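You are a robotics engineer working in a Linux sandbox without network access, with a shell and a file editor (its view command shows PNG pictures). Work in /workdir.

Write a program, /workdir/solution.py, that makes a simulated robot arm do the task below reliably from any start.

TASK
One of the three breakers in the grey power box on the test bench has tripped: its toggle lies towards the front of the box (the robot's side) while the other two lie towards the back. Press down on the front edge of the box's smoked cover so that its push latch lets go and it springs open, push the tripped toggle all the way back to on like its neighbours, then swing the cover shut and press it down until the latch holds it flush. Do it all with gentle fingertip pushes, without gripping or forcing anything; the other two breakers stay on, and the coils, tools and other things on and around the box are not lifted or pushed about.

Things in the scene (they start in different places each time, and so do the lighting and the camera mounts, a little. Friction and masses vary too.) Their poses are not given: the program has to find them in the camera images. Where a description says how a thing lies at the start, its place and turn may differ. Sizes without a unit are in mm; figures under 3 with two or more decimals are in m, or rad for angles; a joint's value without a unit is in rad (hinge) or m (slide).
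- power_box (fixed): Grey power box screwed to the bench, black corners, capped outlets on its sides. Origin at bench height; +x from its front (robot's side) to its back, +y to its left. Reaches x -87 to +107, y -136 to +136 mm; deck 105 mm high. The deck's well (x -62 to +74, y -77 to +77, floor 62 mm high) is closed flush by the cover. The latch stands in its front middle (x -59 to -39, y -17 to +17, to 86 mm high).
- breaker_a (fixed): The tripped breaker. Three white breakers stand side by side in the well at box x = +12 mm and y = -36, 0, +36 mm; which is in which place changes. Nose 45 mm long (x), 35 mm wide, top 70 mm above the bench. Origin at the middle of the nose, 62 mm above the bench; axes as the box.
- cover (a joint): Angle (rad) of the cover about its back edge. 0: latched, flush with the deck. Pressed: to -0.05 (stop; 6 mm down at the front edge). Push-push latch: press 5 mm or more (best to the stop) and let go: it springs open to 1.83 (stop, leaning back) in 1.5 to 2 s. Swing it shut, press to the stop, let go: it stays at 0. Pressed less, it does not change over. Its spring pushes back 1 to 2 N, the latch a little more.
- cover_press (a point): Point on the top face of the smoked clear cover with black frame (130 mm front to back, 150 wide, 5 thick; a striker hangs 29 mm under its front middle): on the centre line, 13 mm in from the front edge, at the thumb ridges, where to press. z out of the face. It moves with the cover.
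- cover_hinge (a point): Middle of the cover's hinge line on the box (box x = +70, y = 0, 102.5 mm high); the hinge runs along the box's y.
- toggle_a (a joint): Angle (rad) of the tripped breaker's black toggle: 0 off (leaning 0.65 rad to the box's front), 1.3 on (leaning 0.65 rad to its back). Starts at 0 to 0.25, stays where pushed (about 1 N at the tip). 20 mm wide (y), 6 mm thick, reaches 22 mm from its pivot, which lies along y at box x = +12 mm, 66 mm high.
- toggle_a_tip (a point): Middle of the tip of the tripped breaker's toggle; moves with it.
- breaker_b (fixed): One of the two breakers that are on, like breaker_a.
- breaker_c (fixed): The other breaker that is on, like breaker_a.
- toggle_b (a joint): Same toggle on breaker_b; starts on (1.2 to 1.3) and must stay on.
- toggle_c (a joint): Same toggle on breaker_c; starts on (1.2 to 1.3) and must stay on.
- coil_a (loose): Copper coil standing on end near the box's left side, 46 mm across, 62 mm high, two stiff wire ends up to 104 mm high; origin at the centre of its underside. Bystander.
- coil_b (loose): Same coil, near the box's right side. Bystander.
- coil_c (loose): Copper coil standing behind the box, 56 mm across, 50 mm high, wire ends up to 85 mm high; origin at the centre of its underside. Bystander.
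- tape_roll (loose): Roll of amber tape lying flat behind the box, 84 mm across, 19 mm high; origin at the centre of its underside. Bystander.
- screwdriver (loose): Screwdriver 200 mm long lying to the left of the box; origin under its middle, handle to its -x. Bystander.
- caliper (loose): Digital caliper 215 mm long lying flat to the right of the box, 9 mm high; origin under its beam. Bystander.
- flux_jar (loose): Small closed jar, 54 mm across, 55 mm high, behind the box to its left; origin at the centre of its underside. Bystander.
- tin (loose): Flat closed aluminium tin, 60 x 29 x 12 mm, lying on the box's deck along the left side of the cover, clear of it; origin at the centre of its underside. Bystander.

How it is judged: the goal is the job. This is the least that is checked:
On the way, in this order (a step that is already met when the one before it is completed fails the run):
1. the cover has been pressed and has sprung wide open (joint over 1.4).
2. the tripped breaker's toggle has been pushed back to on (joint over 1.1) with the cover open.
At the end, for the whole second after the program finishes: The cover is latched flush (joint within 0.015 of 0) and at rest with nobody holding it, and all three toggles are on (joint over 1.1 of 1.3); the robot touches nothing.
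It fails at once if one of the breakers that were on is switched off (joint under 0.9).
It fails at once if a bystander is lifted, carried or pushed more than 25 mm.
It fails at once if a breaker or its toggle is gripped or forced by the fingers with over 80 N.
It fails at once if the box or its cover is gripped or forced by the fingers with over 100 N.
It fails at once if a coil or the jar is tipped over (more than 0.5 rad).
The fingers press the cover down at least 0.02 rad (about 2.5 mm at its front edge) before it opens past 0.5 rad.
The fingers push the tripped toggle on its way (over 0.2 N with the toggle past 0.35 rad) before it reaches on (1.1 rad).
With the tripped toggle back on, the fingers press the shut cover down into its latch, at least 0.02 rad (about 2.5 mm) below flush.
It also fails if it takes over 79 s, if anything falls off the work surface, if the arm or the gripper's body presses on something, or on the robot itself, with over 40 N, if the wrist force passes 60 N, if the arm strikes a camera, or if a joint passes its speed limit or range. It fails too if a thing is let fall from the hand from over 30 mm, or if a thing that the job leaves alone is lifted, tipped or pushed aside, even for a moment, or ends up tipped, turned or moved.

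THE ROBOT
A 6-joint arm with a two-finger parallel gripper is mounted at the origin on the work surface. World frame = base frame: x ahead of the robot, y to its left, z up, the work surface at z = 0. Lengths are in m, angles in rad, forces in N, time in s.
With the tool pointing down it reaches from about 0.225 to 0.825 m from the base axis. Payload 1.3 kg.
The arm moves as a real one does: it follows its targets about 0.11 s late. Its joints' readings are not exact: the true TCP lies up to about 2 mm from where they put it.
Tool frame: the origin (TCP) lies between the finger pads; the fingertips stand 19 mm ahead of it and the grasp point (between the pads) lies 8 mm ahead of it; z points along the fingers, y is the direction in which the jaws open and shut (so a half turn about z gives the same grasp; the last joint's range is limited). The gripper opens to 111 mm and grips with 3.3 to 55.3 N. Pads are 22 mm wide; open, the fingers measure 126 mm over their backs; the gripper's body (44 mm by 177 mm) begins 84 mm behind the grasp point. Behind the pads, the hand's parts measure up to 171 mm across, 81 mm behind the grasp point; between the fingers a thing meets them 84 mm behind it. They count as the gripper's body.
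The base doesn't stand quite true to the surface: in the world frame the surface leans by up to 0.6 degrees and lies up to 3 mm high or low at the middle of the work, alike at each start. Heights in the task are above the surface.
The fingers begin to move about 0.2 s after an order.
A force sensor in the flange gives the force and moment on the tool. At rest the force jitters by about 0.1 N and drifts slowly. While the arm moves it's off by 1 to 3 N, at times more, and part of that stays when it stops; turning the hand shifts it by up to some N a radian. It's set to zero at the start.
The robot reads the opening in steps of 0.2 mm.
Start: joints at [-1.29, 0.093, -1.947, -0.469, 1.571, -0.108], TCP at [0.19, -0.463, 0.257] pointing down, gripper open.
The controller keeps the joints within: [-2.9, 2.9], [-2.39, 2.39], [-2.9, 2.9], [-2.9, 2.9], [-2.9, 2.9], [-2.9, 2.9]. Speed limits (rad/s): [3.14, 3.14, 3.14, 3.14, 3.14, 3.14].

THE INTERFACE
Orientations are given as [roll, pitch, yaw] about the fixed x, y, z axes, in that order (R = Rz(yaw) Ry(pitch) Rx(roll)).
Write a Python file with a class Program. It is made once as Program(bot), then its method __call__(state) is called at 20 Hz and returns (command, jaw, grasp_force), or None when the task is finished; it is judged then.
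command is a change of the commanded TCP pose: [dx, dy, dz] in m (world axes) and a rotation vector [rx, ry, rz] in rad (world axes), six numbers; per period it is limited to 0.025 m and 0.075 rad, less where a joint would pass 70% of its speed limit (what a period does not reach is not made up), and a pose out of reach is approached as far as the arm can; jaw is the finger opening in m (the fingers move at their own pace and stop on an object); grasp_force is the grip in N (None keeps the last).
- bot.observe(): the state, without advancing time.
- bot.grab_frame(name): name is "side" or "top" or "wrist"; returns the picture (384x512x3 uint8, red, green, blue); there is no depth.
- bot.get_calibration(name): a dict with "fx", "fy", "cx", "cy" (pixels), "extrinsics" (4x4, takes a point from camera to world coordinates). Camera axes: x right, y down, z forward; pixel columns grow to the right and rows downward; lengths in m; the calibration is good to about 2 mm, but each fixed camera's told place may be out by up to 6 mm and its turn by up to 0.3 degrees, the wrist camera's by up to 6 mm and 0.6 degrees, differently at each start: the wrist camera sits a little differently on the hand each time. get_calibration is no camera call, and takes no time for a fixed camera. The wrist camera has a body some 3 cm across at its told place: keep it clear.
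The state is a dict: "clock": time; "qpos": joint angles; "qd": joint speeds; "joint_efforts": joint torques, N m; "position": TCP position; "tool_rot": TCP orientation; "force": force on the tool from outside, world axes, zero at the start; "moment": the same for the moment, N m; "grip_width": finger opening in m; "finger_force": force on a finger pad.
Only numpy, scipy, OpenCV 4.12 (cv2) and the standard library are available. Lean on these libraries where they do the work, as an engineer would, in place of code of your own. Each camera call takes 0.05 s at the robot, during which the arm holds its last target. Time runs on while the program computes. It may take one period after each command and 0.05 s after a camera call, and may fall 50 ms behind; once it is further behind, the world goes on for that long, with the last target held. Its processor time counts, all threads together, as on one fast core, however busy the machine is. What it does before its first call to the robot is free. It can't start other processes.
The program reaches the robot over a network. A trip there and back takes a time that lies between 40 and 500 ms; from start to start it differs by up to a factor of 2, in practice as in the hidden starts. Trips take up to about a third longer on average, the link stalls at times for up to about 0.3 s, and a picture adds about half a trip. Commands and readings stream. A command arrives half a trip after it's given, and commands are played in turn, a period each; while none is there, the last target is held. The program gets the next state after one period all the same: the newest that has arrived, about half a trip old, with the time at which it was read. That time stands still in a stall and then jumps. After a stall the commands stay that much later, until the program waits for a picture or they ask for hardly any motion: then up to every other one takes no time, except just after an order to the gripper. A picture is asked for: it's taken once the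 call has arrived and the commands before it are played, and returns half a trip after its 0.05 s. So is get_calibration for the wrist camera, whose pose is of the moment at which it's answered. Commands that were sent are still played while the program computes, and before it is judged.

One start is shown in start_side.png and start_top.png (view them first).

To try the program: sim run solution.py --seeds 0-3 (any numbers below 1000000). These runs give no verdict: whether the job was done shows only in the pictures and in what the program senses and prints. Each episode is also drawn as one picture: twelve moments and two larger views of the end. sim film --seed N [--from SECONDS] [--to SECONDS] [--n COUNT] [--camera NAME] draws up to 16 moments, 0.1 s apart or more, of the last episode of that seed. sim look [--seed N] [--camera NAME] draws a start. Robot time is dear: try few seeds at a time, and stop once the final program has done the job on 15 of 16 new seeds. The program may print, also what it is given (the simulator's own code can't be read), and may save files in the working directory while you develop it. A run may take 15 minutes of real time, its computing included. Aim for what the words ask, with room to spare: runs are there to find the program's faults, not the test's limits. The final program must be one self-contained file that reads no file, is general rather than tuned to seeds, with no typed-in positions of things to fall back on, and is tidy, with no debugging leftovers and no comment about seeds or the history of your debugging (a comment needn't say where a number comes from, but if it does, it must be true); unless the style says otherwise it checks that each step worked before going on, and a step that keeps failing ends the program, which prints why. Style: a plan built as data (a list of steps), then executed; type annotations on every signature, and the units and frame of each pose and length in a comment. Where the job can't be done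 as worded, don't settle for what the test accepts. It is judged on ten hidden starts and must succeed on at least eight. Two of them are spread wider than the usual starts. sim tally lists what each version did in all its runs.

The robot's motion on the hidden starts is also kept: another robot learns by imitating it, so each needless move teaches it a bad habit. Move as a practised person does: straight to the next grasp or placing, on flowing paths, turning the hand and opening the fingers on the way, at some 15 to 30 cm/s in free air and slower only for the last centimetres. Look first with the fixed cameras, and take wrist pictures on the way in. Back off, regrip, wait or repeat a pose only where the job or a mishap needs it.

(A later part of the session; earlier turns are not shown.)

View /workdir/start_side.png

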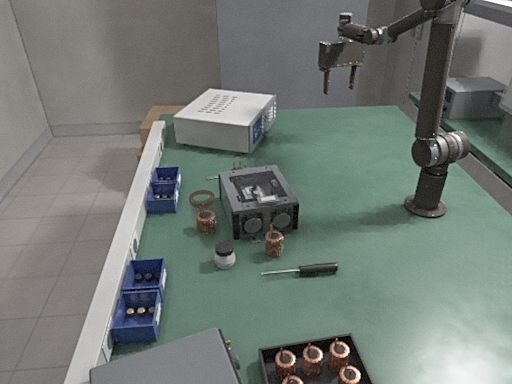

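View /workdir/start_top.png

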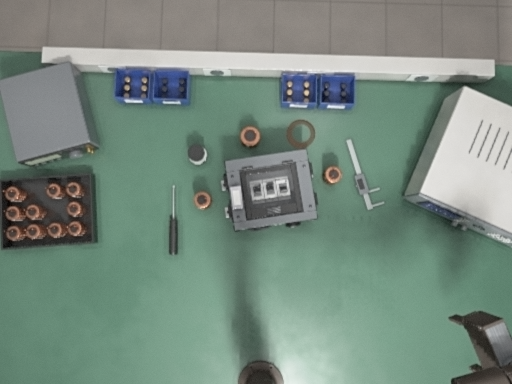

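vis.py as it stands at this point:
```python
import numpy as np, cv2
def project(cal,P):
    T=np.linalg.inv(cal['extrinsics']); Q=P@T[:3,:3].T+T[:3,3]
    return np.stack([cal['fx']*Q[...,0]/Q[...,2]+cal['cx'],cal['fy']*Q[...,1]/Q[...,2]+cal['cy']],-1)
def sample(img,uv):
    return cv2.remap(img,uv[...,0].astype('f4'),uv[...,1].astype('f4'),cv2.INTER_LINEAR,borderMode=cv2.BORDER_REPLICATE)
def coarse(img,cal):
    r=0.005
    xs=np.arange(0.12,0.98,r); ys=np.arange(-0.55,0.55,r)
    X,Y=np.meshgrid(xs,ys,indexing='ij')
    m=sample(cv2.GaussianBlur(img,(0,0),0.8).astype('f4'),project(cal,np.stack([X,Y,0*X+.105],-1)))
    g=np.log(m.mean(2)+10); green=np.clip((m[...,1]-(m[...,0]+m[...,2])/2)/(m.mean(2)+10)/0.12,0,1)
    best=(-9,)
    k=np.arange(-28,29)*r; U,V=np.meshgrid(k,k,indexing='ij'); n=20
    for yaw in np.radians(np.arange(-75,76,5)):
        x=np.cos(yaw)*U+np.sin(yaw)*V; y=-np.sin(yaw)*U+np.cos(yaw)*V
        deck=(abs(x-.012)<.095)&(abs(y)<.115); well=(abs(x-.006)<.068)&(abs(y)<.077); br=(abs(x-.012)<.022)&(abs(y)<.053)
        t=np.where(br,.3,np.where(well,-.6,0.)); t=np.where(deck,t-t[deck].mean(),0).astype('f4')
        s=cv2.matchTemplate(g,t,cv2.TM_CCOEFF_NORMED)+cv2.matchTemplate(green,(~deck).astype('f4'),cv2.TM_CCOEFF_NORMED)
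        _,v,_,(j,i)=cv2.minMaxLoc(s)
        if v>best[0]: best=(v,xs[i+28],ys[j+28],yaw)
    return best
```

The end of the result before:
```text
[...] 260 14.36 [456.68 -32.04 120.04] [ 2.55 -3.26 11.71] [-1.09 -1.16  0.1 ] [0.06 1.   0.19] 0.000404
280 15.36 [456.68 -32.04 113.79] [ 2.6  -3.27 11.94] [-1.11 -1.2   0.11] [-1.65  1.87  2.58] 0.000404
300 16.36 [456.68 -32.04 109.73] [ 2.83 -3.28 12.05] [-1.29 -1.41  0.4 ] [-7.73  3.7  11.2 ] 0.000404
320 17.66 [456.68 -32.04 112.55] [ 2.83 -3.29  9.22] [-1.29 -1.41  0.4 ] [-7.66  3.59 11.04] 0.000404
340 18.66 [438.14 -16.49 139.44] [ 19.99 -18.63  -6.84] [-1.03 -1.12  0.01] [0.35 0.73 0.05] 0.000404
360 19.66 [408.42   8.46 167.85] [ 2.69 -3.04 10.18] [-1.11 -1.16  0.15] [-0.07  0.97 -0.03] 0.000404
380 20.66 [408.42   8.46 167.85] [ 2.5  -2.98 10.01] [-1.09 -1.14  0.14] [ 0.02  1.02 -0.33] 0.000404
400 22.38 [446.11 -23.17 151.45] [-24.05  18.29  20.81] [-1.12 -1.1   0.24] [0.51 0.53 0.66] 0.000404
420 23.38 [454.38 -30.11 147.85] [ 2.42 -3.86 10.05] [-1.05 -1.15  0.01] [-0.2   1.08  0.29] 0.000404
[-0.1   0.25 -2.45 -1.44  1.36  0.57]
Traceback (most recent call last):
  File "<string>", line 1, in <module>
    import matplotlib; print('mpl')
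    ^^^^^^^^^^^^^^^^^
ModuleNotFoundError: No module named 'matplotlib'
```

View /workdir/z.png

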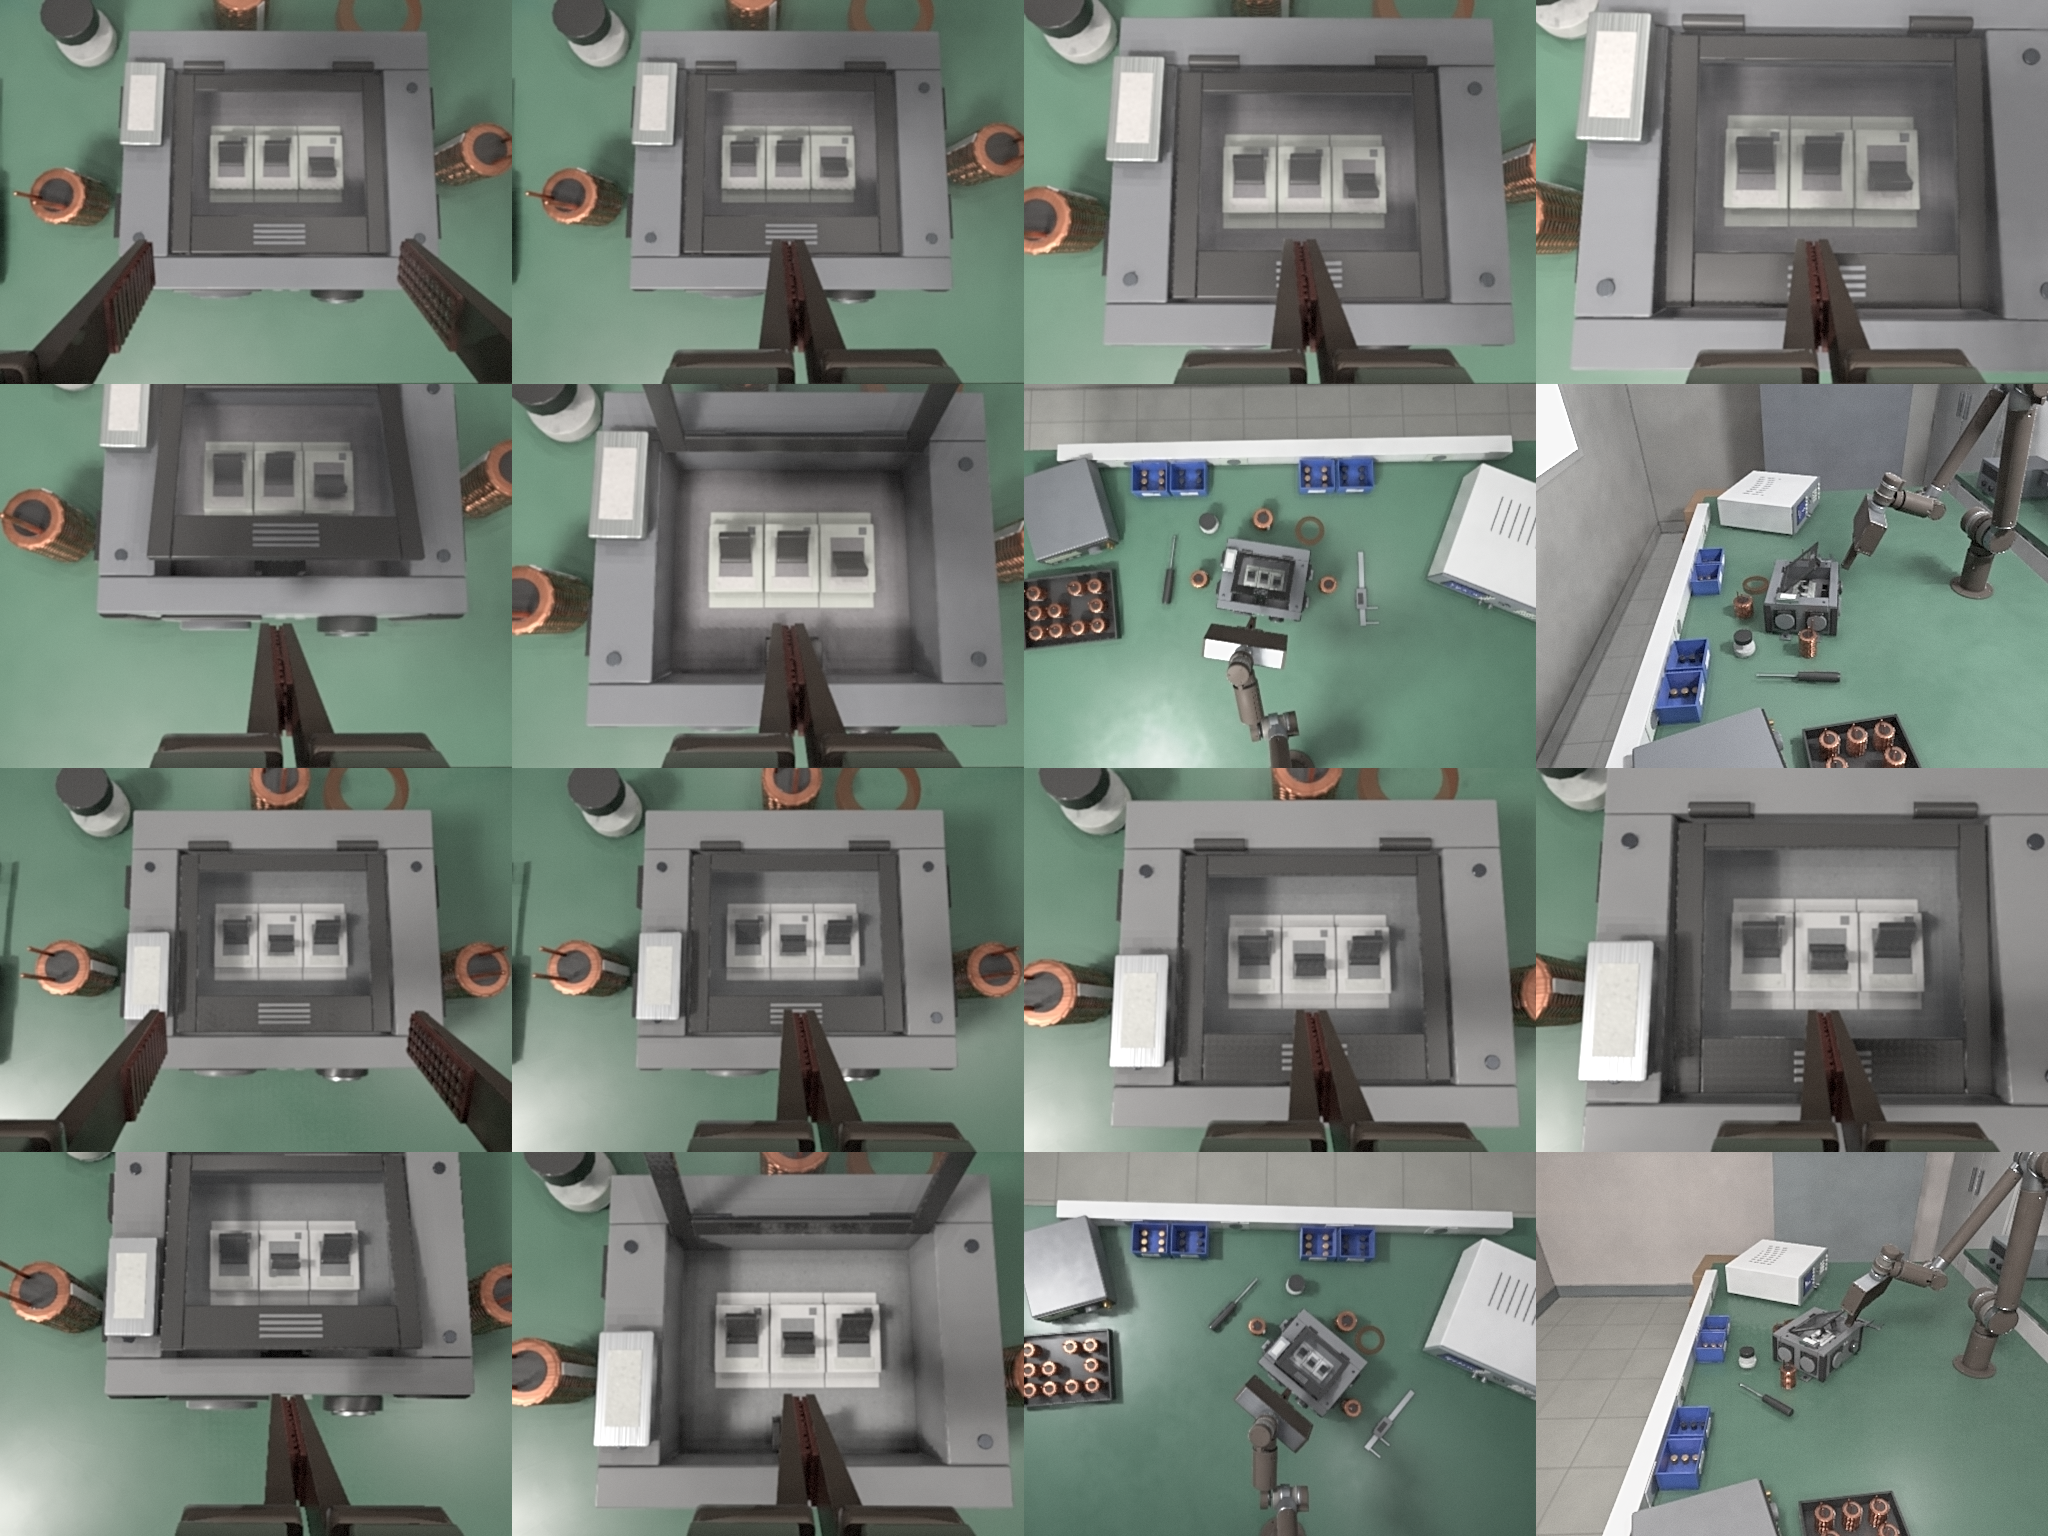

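```bash
cd /workdir; sim film --seed 1 --from 18 --to 23 --n 16 --camera wrist; for s in $(seq 0 39); do p=$(sim look --seed $s --camera wrist | awk '{print $2}'); mv $p looks/wrist_$s.png; done; python -c "
import cv2,numpy as np
im=[cv2.imread(f'looks/wrist_{i}.png')[200:] for i in range(40)]
cv2.imwrite('z.png',np.vstack([np.hstack(im[r*4:r*4+4]) for r in range(10)]))"; ls pics
```

View /workdir/z.png

```text
picture: /workdir/pics/part_0_1.png
film_4_1.png
film_4_2.png
look_1.png
look_2.png
part_0_1.png
```

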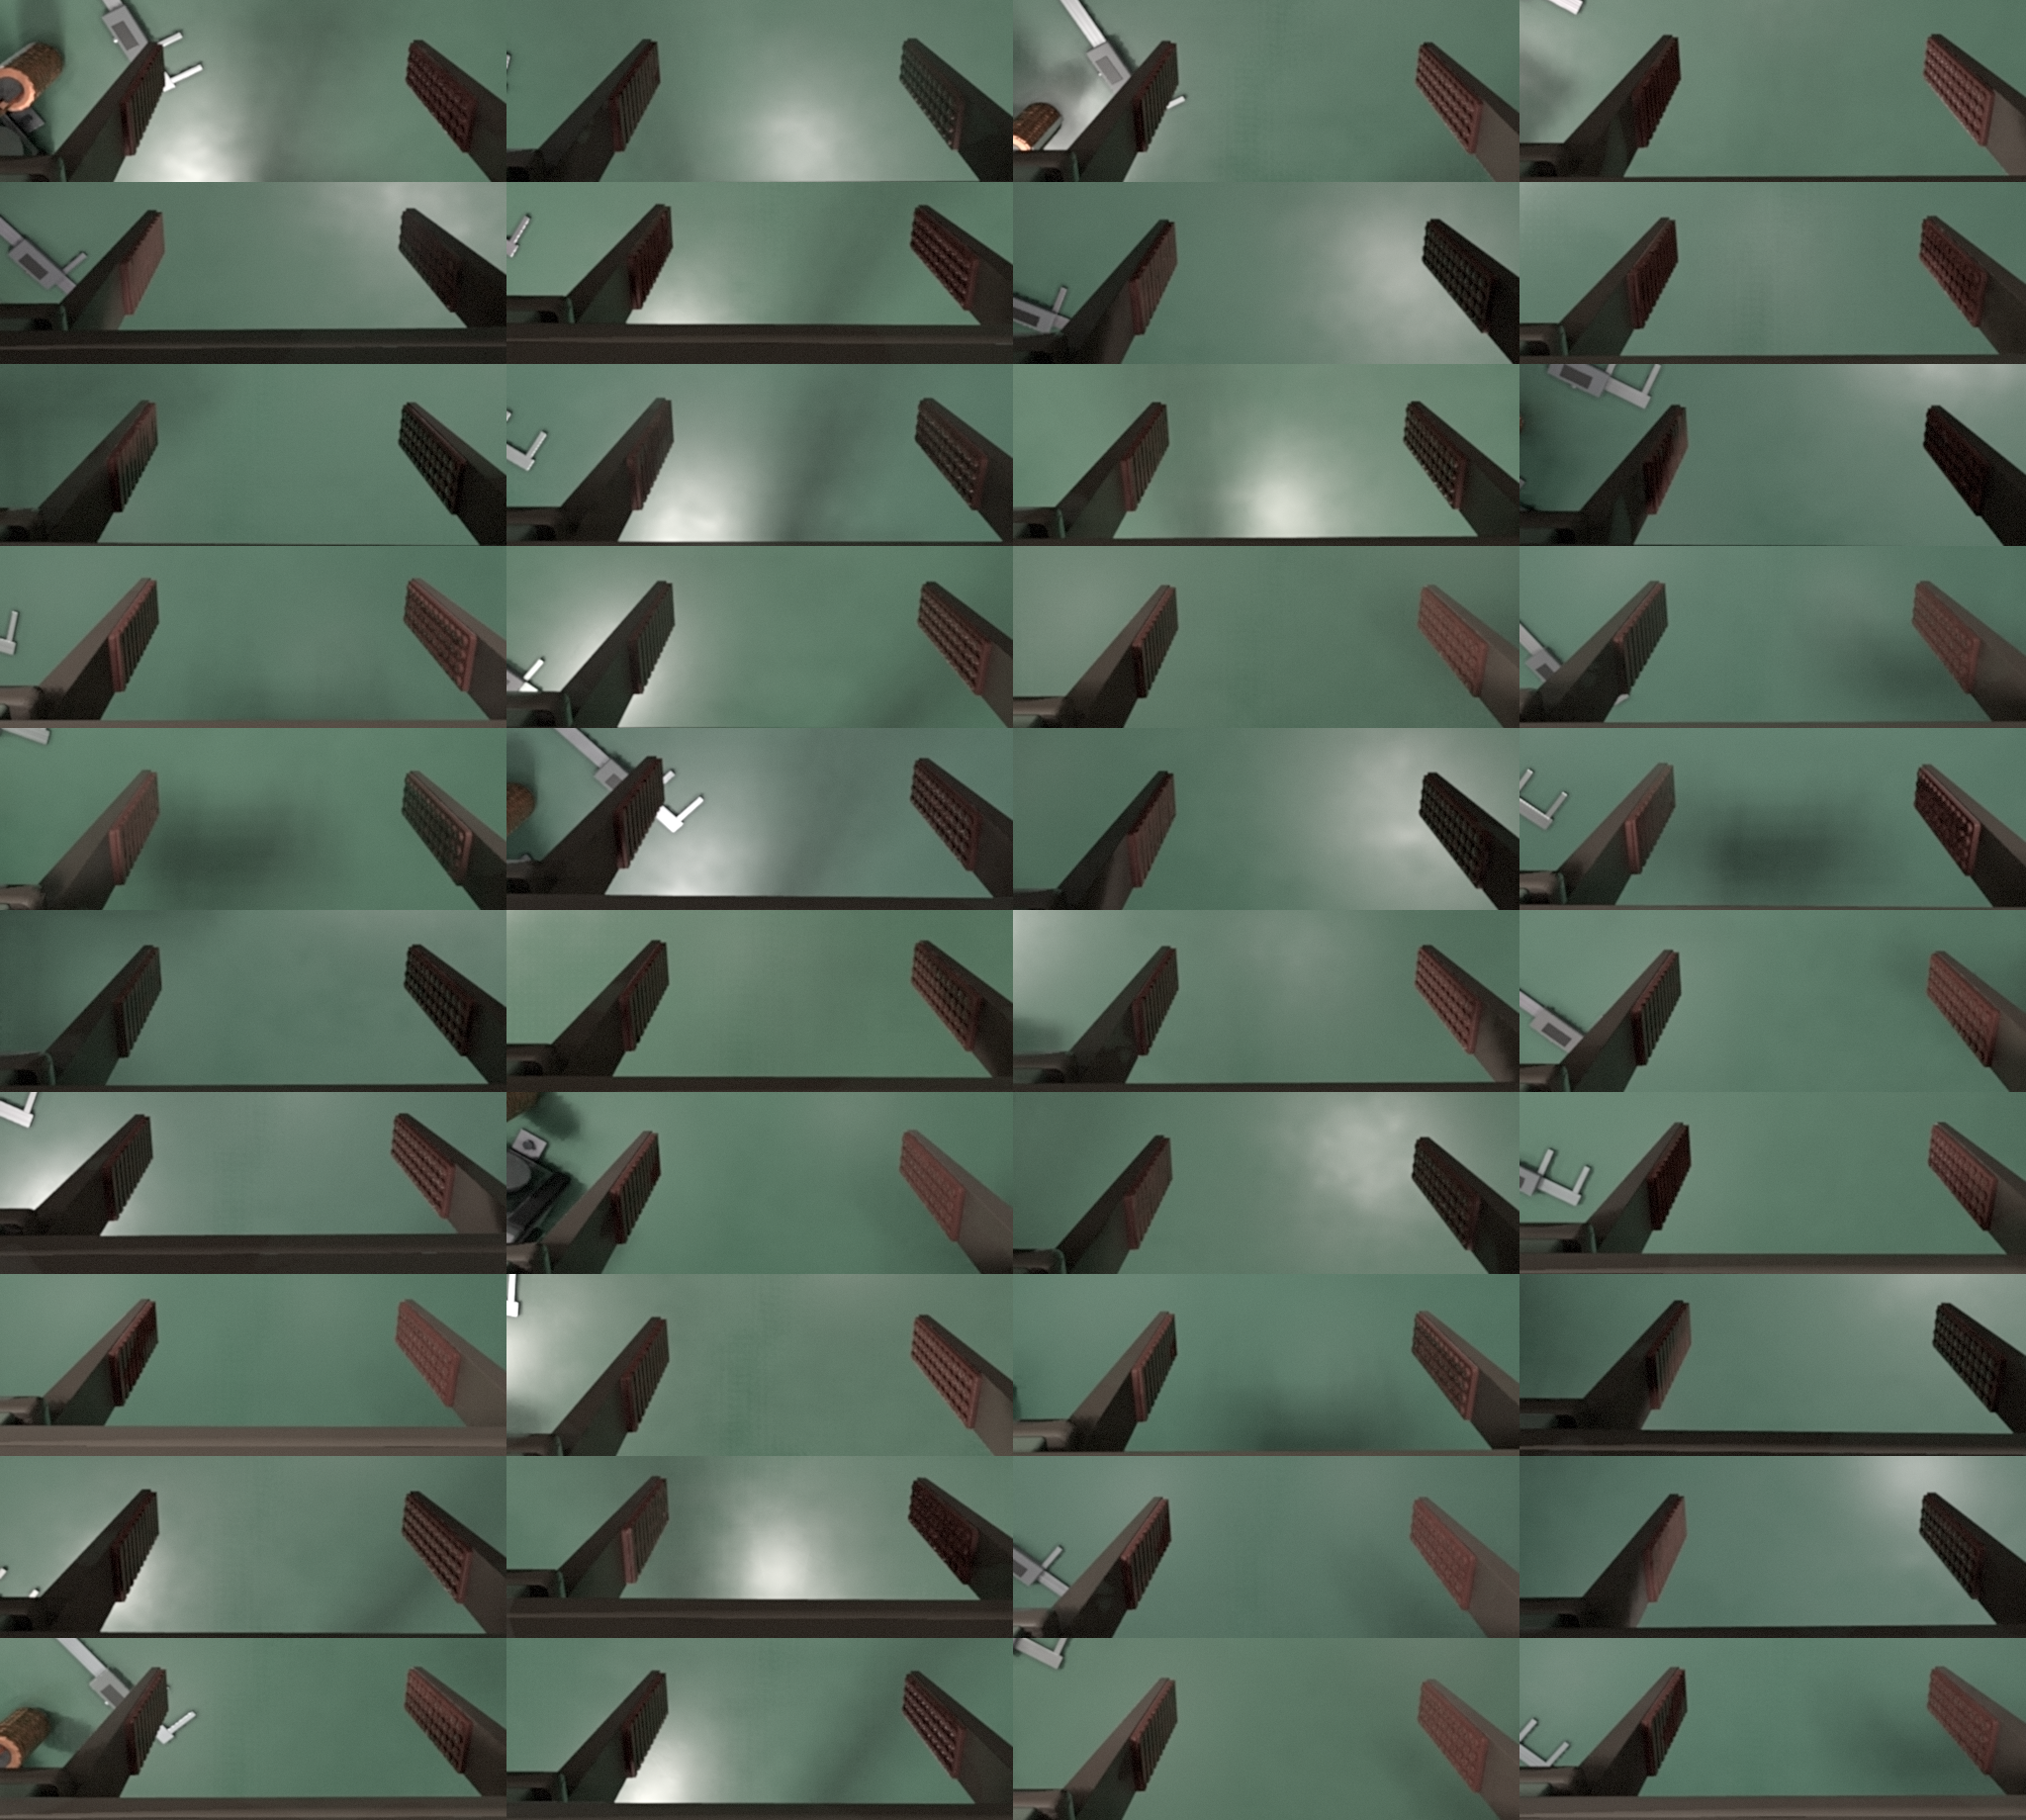

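View /workdir/pics/part_0_1.png

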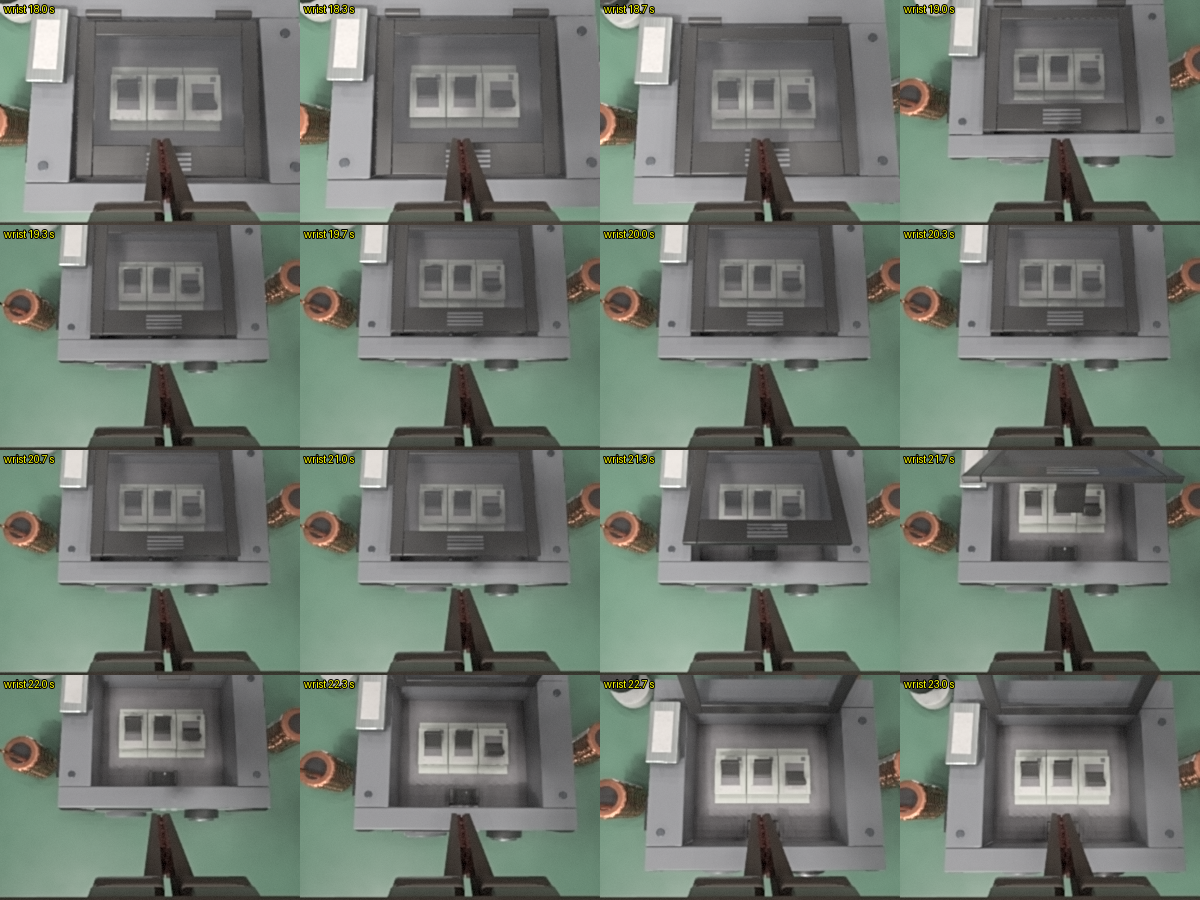

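```bash
cd /workdir; cat > t3.py <<'E'
from vis import *
import pickle
from scipy.spatial.transform import Rotation as R
np.set_printoptions(precision=2,suppress=True,linewidth=200)
log,pics,box=pickle.load(open('data/ex_8525.pkl','rb'))
img,cal,st=pics['shut']
T=np.eye(4);T[:3,:3]=R.from_euler('xyz',st['tool_rot']).as_matrix();T[:3,3]=st['position']
M=np.linalg.inv(T)@cal['extrinsics'];print(M*1000)
c=dict(cal,extrinsics=M); pickle.dump(c,open('data/mount.pkl','wb'))
ims=np.array([cv2.imread(f'looks/wrist_{i}.png') for i in range(40)])
med=np.median(ims,0).astype('u1')
o=[]
for a in (med,ims[14]):
  S=4; z=cv2.resize(a,None,fx=S,fy=S,interpolation=cv2.INTER_CUBIC)
  for s in (-1,1):
    for P in ([.011,.0555,.019],[-.011,.0555,.019],[-.011,.0555,-.02],[.011,.0555,-.02],[.011,.063,.019],[.011,.063,-.02]):
        u=(project(c,np.array(P)*[1,s,1])+.5)*S-.5; cv2.circle(z,tuple(u.astype(int)),3,(0,255,255),-1)
  o.append(z[880:])
cv2.imwrite('z.png',np.vstack(o))
E
python t3.py
```

View /workdir/z.png

```text
[[   0.07 -966.44 -256.9    73.92]
 [1000.      0.15   -0.29  -12.7 ]
 [   0.32 -256.9   966.44 -146.37]
 [   0.      0.      0.   1000.  ]]
```

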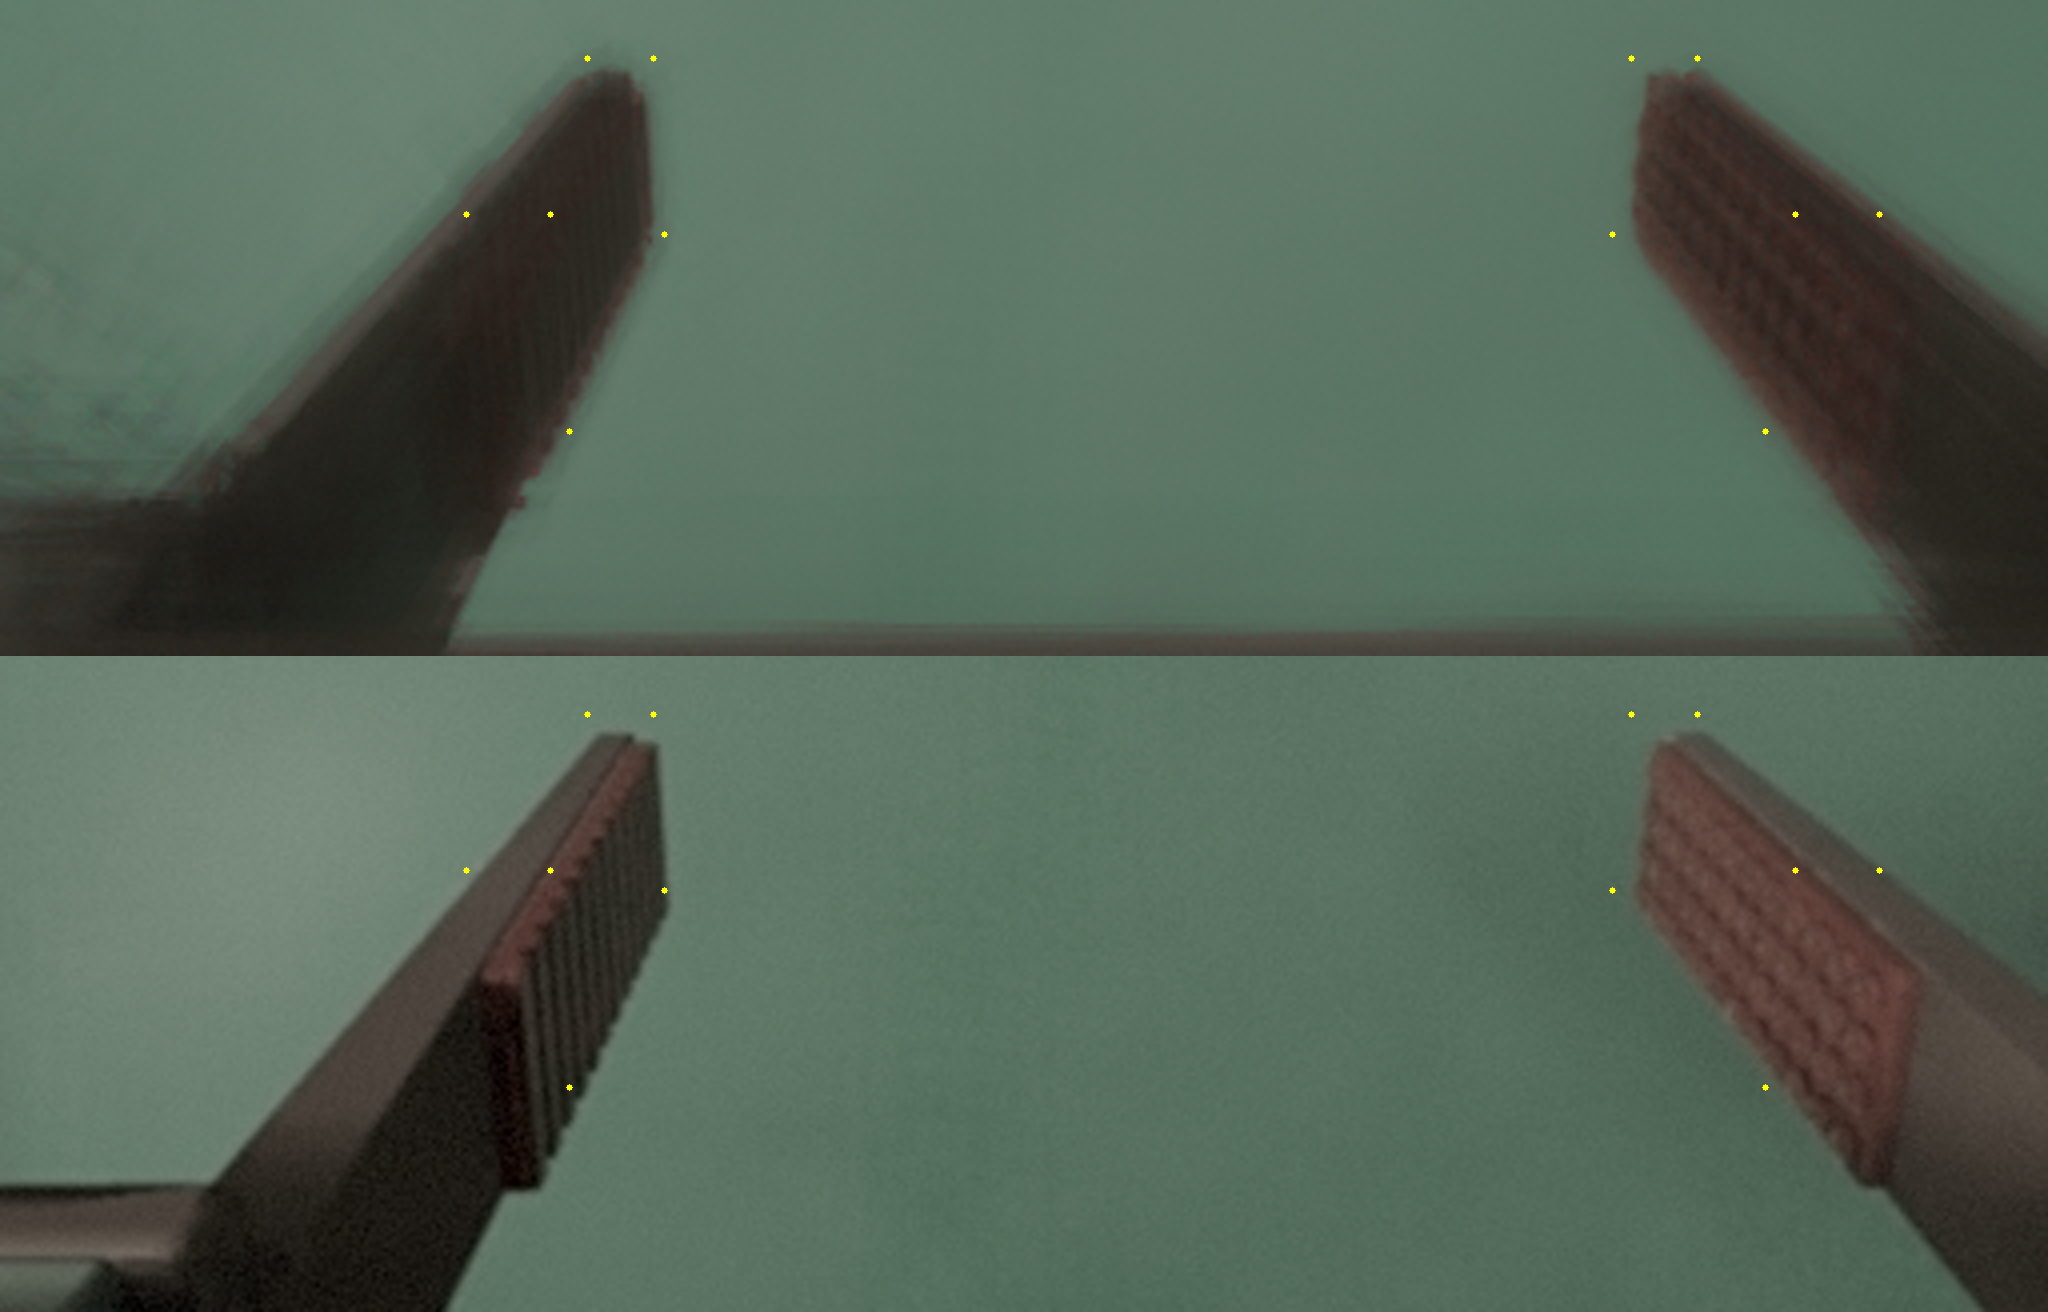

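```bash
cd /workdir; cat > t4.py <<'E'
from vis import *
import pickle,time
from scipy.optimize import least_squares
from scipy.spatial.transform import Rotation as R
np.set_printoptions(precision=2,suppress=True,linewidth=200)
def rigid(v):
    T=np.eye(4);T[:3,:3]=R.from_rotvec(v[3:]).as_matrix();T[:3,3]=v[:3];return T
def ap(T,P): return P@T[:3,:3].T+T[:3,3]
def pts(E,n=14):
    u=np.linspace(0,1,n)[None,:,None]; return (E[:,:1]*(1-u)+E[:,1:]*u).reshape(-1,3), np.repeat(E[:,1]-E[:,0],n,0)
def meas(f,cal,T,E,rad,signed):
    P,D=pts(E); uv=project(cal,ap(T,P)); t=project(cal,ap(T,P+D*.01))-uv; t/=np.linalg.norm(t,axis=1)[:,None]
    n=np.c_[t[:,1],-t[:,0]]; k=np.arange(-rad,rad+.01,.25)
    g=sample(f,uv[:,None]+(k+1)[None,:,None]*n[:,None])-sample(f,uv[:,None]+(k-1)[None,:,None]*n[:,None])
    if not signed: g=np.linalg.norm(g,axis=2)
    ok=(g.max(1)>5)&(uv>3).all(1)&(uv<[508,380]).all(1)
    return uv+k[g.argmax(1)][:,None]*n,n,ok
def align(f,cal,T0,E,sig,rads,signed):
    v=np.zeros(6);P,_=pts(E)
    for rad in rads:
        q,n,ok=meas(f,cal,T0@rigid(v),E,rad,signed)
        fn=lambda v:np.r_[((project(cal,ap(T0@rigid(v),P))-q)*n).sum(1)[ok],v/sig]
        r=least_squares(fn,v,loss='cauchy',f_scale=rad/4,x_scale=sig);v=r.x
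    return v,q,n,ok,(abs(r.fun[:-6])<1).sum()/len(P)
if __name__=='__main__':
  c=pickle.load(open('data/mount.pkl','rb'))
  def FE(m):
    xa,ya,xb,yb,zt,xc,xc2,xd=m
    E=np.array([[[xa,ya,zt-2],[xb,yb,-30]],[[xd,60,zt],[xd,62,zt]][::1],[[-7,55.55,zt],[7,55.55,zt]],[[xc2,55.55,-28],[xc,55.55,zt-3]]])*1e-3
    return np.r_[E,(E*[1,-1,1])[:,::-1]]
  m=np.array([10,63,11,63.5,15,-9.5,-11,10.])
  F=[]
  for i in range(40):
    a=cv2.GaussianBlur(cv2.imread(f'looks/wrist_{i}.png').astype('f4'),(0,0),.8);F.append(a[...,1]-.6*a[...,2])
  sig=np.r_[[.003]*3,[.005]*3]
  for it in range(4):
    t=time.time();A=[align(f,c,np.eye(4),FE(m),sig,(16,6,3),True) for f in F]
    V=np.array([a[0] for a in A]);print(V.mean(0)*1e3,V.std(0)*1e3,np.min([a[4] for a in A]),np.mean([a[4] for a in A]),(time.time()-t)/40);V-=V.mean(0)
    m0=m.copy()
    fn=lambda m:np.r_[np.concatenate([((project(c,ap(rigid(v),pts(FE(m))[0]))-a[1])*a[2]).sum(1)[a[3]] for v,a in zip(V,A)]),(m-m0)*.3]
    m=least_squares(fn,m,loss='cauchy').x;print(m)
  print(np.c_[V*1e3,[a[4] for a in A]])
E
python t4.py
cat > t5.py <<'E'
from t4 import *
def rect(x0,x1,y,z): 
    C=np.array([[x0,-y,z],[x1,-y,z],[x1,y,z],[x0,y,z]])*1e-3; return np.stack([C,np.roll(C,-1,0)],1)
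o=[]
for fn in ['ex_8525','ex_-5509']:
    log,pics,box=pickle.load(open(f'data/{fn}.pkl','rb'))
    T0=rigid(np.array([box[1],box[2],0.105,0,0,box[3]]))
    for k in ['shut','low','pressed','near']:
        img,cal,st=pics[k]; f=cv2.GaussianBlur(img.astype('f4'),(0,0),.8)
        v,q,n,ok,s=align(f,cal,T0,rect(-83,107,112,0),np.array([.01,.01,.01,.01,.01,.05]),(16,6,3) if k=='shut' else (8,4,3),False)
        T=T0@rigid(v); print(k,T[:3,3]*1e3,np.degrees(R.from_matrix(T[:3,:3]).as_rotvec()),s)
        if k=='shut': T0=T
        if k in('shut','near'):
            U,V=np.meshgrid(np.arange(.125,-.1,-.00025),np.arange(.125,-.125,-.00025),indexing='ij')
            z=sample(img,project(cal,ap(T,np.stack([U,V,0*U-(.035 if k=='near' else 0)],-1))))
            for E in ([rect(-83,107,112,0),rect(-62,74,77,0)] if k=='shut' else [rect(-10.5,34.5,53.5,0)]):
                for e in E: cv2.circle(z,(int((.125-e[0,1])*4000),int((.125-e[0,0])*4000)),3,(255,255,0),-1)
            o.append(z)
cv2.imwrite('z.png',np.vstack([np.hstack(o[:2]),np.hstack(o[2:])])[...,::-1])
E
python t5.py
```

View /workdir/z.png

```text
[ 1.51 -0.15  1.23 -0.52  5.53  2.14] [2.67 2.28 2.57 3.11 5.49 4.43] 0.7410714285714286 0.815625 0.01282685399055481
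[ 9.17 64.72  9.66 66.57 15.93 -8.95 -9.02 11.85]
[ 0.08 -0.03 -0.21  3.54 -0.95  1.97] [2.71 2.28 2.56 4.29 3.74 4.2 ] 0.9375 0.9738839285714287 0.01148490309715271
[ 9.05 64.95  9.18 67.23 15.91 -8.93 -8.98 11.83]
[ 0.05  0.01 -0.14  4.38  0.52  2.23] [2.71 2.29 2.55 4.61 3.92 4.17] 0.9285714285714286 0.9754464285714286 0.0113639235496521
[ 9.02 64.97  9.15 67.27 15.91 -8.93 -8.98 11.84]
[ 0.04  0.01 -0.14  4.44  0.64  2.23] [2.71 2.29 2.56 4.53 3.85 4.27] 0.9375 0.975 0.011202281713485718
[ 9.02 64.98  9.15 67.27 15.92 -8.93 -8.98 11.84]
[[ -2.51   1.92  -1.22   7.99   0.41  -5.18   0.94]
 [ -1.74  -3.92  -0.24   1.02  -0.29  -2.54   0.98]
 [ -3.84   1.07   1.26  -4.12   0.65   4.17   0.95]
 [  1.03   0.27  -2.22   5.1   -3.35  -2.78   0.96]
 [  1.88   0.15   5.03  -1.61  -3.13  -7.88   0.98]
 [  4.87   1.51   2.72  -3.56  -1.39   1.47   0.97]
 [  0.32   1.95  -3.95   2.41  -3.31  -3.3    0.96]
 [  0.52  -1.5   -1.12  -2.45  -3.01  -7.43   0.97]
 [ -0.87  -1.79  -0.85  -4.49  -0.12   7.15   0.97]
 [  0.72   2.55  -1.    -2.88   4.42  -1.6    0.98]
 [ -2.78  -3.65   3.58   5.08   1.38  -1.56   0.95]
 [ -4.11   1.93   2.38  -9.19  -0.72  -0.98   0.99]
 [  2.51  -0.43  -3.2    1.89  -1.11   0.66   0.97]
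 [  0.52   3.24  -2.14  -4.02   1.06   0.52   0.96]
 [ -1.88   1.52  -0.29   3.08   1.64  -0.8    0.97]
 [  1.34  -5.3   -3.22   4.63 -13.06   1.38   0.99]
 [ -2.63  -0.86  -2.57  -4.78  -1.1    1.53   0.98]
 [  4.07  -0.84  -3.5   -4.48  -1.72   5.2    0.96]
 [ -2.95   1.11  -3.57  -0.66   0.44   6.55   0.98]
 [ -0.8   -3.03   0.63  -3.1    5.88   4.21   0.98]
 [  0.77   0.34  -1.85   1.24  -5.64  -2.56   0.96]
 [  2.6    0.39  -1.19  -5.13  -0.44  -1.84   0.98]
 [ -1.37   0.96   2.56  -1.25   2.78  -5.47   0.98]
 [ -0.86   0.72  -4.4   -4.    -4.74   1.29   0.96]
 [  5.41  -4.41   2.35   5.61  -0.38  -2.51   0.99]
 [ -1.84  -3.61   0.17   7.87   2.69  -1.89   1.  ]
 [ -4.13  -1.05  -1.     4.63  -1.41   8.59   0.98]
 [  1.16   3.75   2.53  -5.25   4.54  -4.08   1.  ]
 [  3.5   -2.49   2.82  -3.75   5.51  -1.16   0.99]
 [ -2.52   0.76  -2.28   4.78   0.67  -6.95   0.96]
 [ -2.52   0.26   3.31   7.17   7.83   1.13   0.99]
 [  3.61   4.63  -0.31  -6.71  -2.71   7.32   0.96]
 [  1.07  -0.63  -2.02   4.47  -1.14   8.07   0.96]
 [  6.08   0.24   1.38   2.53  -1.32   6.82   0.97]
 [ -2.94  -2.17  -0.22  -4.86   1.34  -1.71   1.  ]
 [ -3.02   1.38   4.6    6.41  -0.65  -2.63   0.96]
 [  1.46   2.4    3.41   3.36   5.89  -1.05   0.97]
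 [ -0.69  -1.27   4.28  -3.72   8.05   0.67   0.97]
 [ -2.32   1.19  -1.03  -1.35  -0.42   2.73   0.98]
 [  2.9    2.7    0.37   2.12  -4.01  -3.56   0.97]]
shut [524.35  75.43 106.36] [ 0.   0.1 -9.9] 0.8214285714285714
low [524.61  74.81 107.03] [ 0.09  0.47 -9.98] 0.75
pressed [527.35  75.4  105.67] [ 0.26  2.41 -8.84] 0.2857142857142857
near [524.65  75.43 106.9 ] [ 0.01  0.42 -9.92] 0.7142857142857143
shut [480.83 -61.06 104.45] [  0.13   0.58 -39.76] 0.8035714285714286
low [480.86 -60.78 104.39] [ -0.14   0.09 -39.74] 0.7321428571428571
pressed [480.98 -60.87 104.58] [  0.13   0.58 -39.41] 0.14285714285714285
near [481.24 -60.67 104.31] [ -0.39   0.12 -39.75] 0.6428571428571429
```

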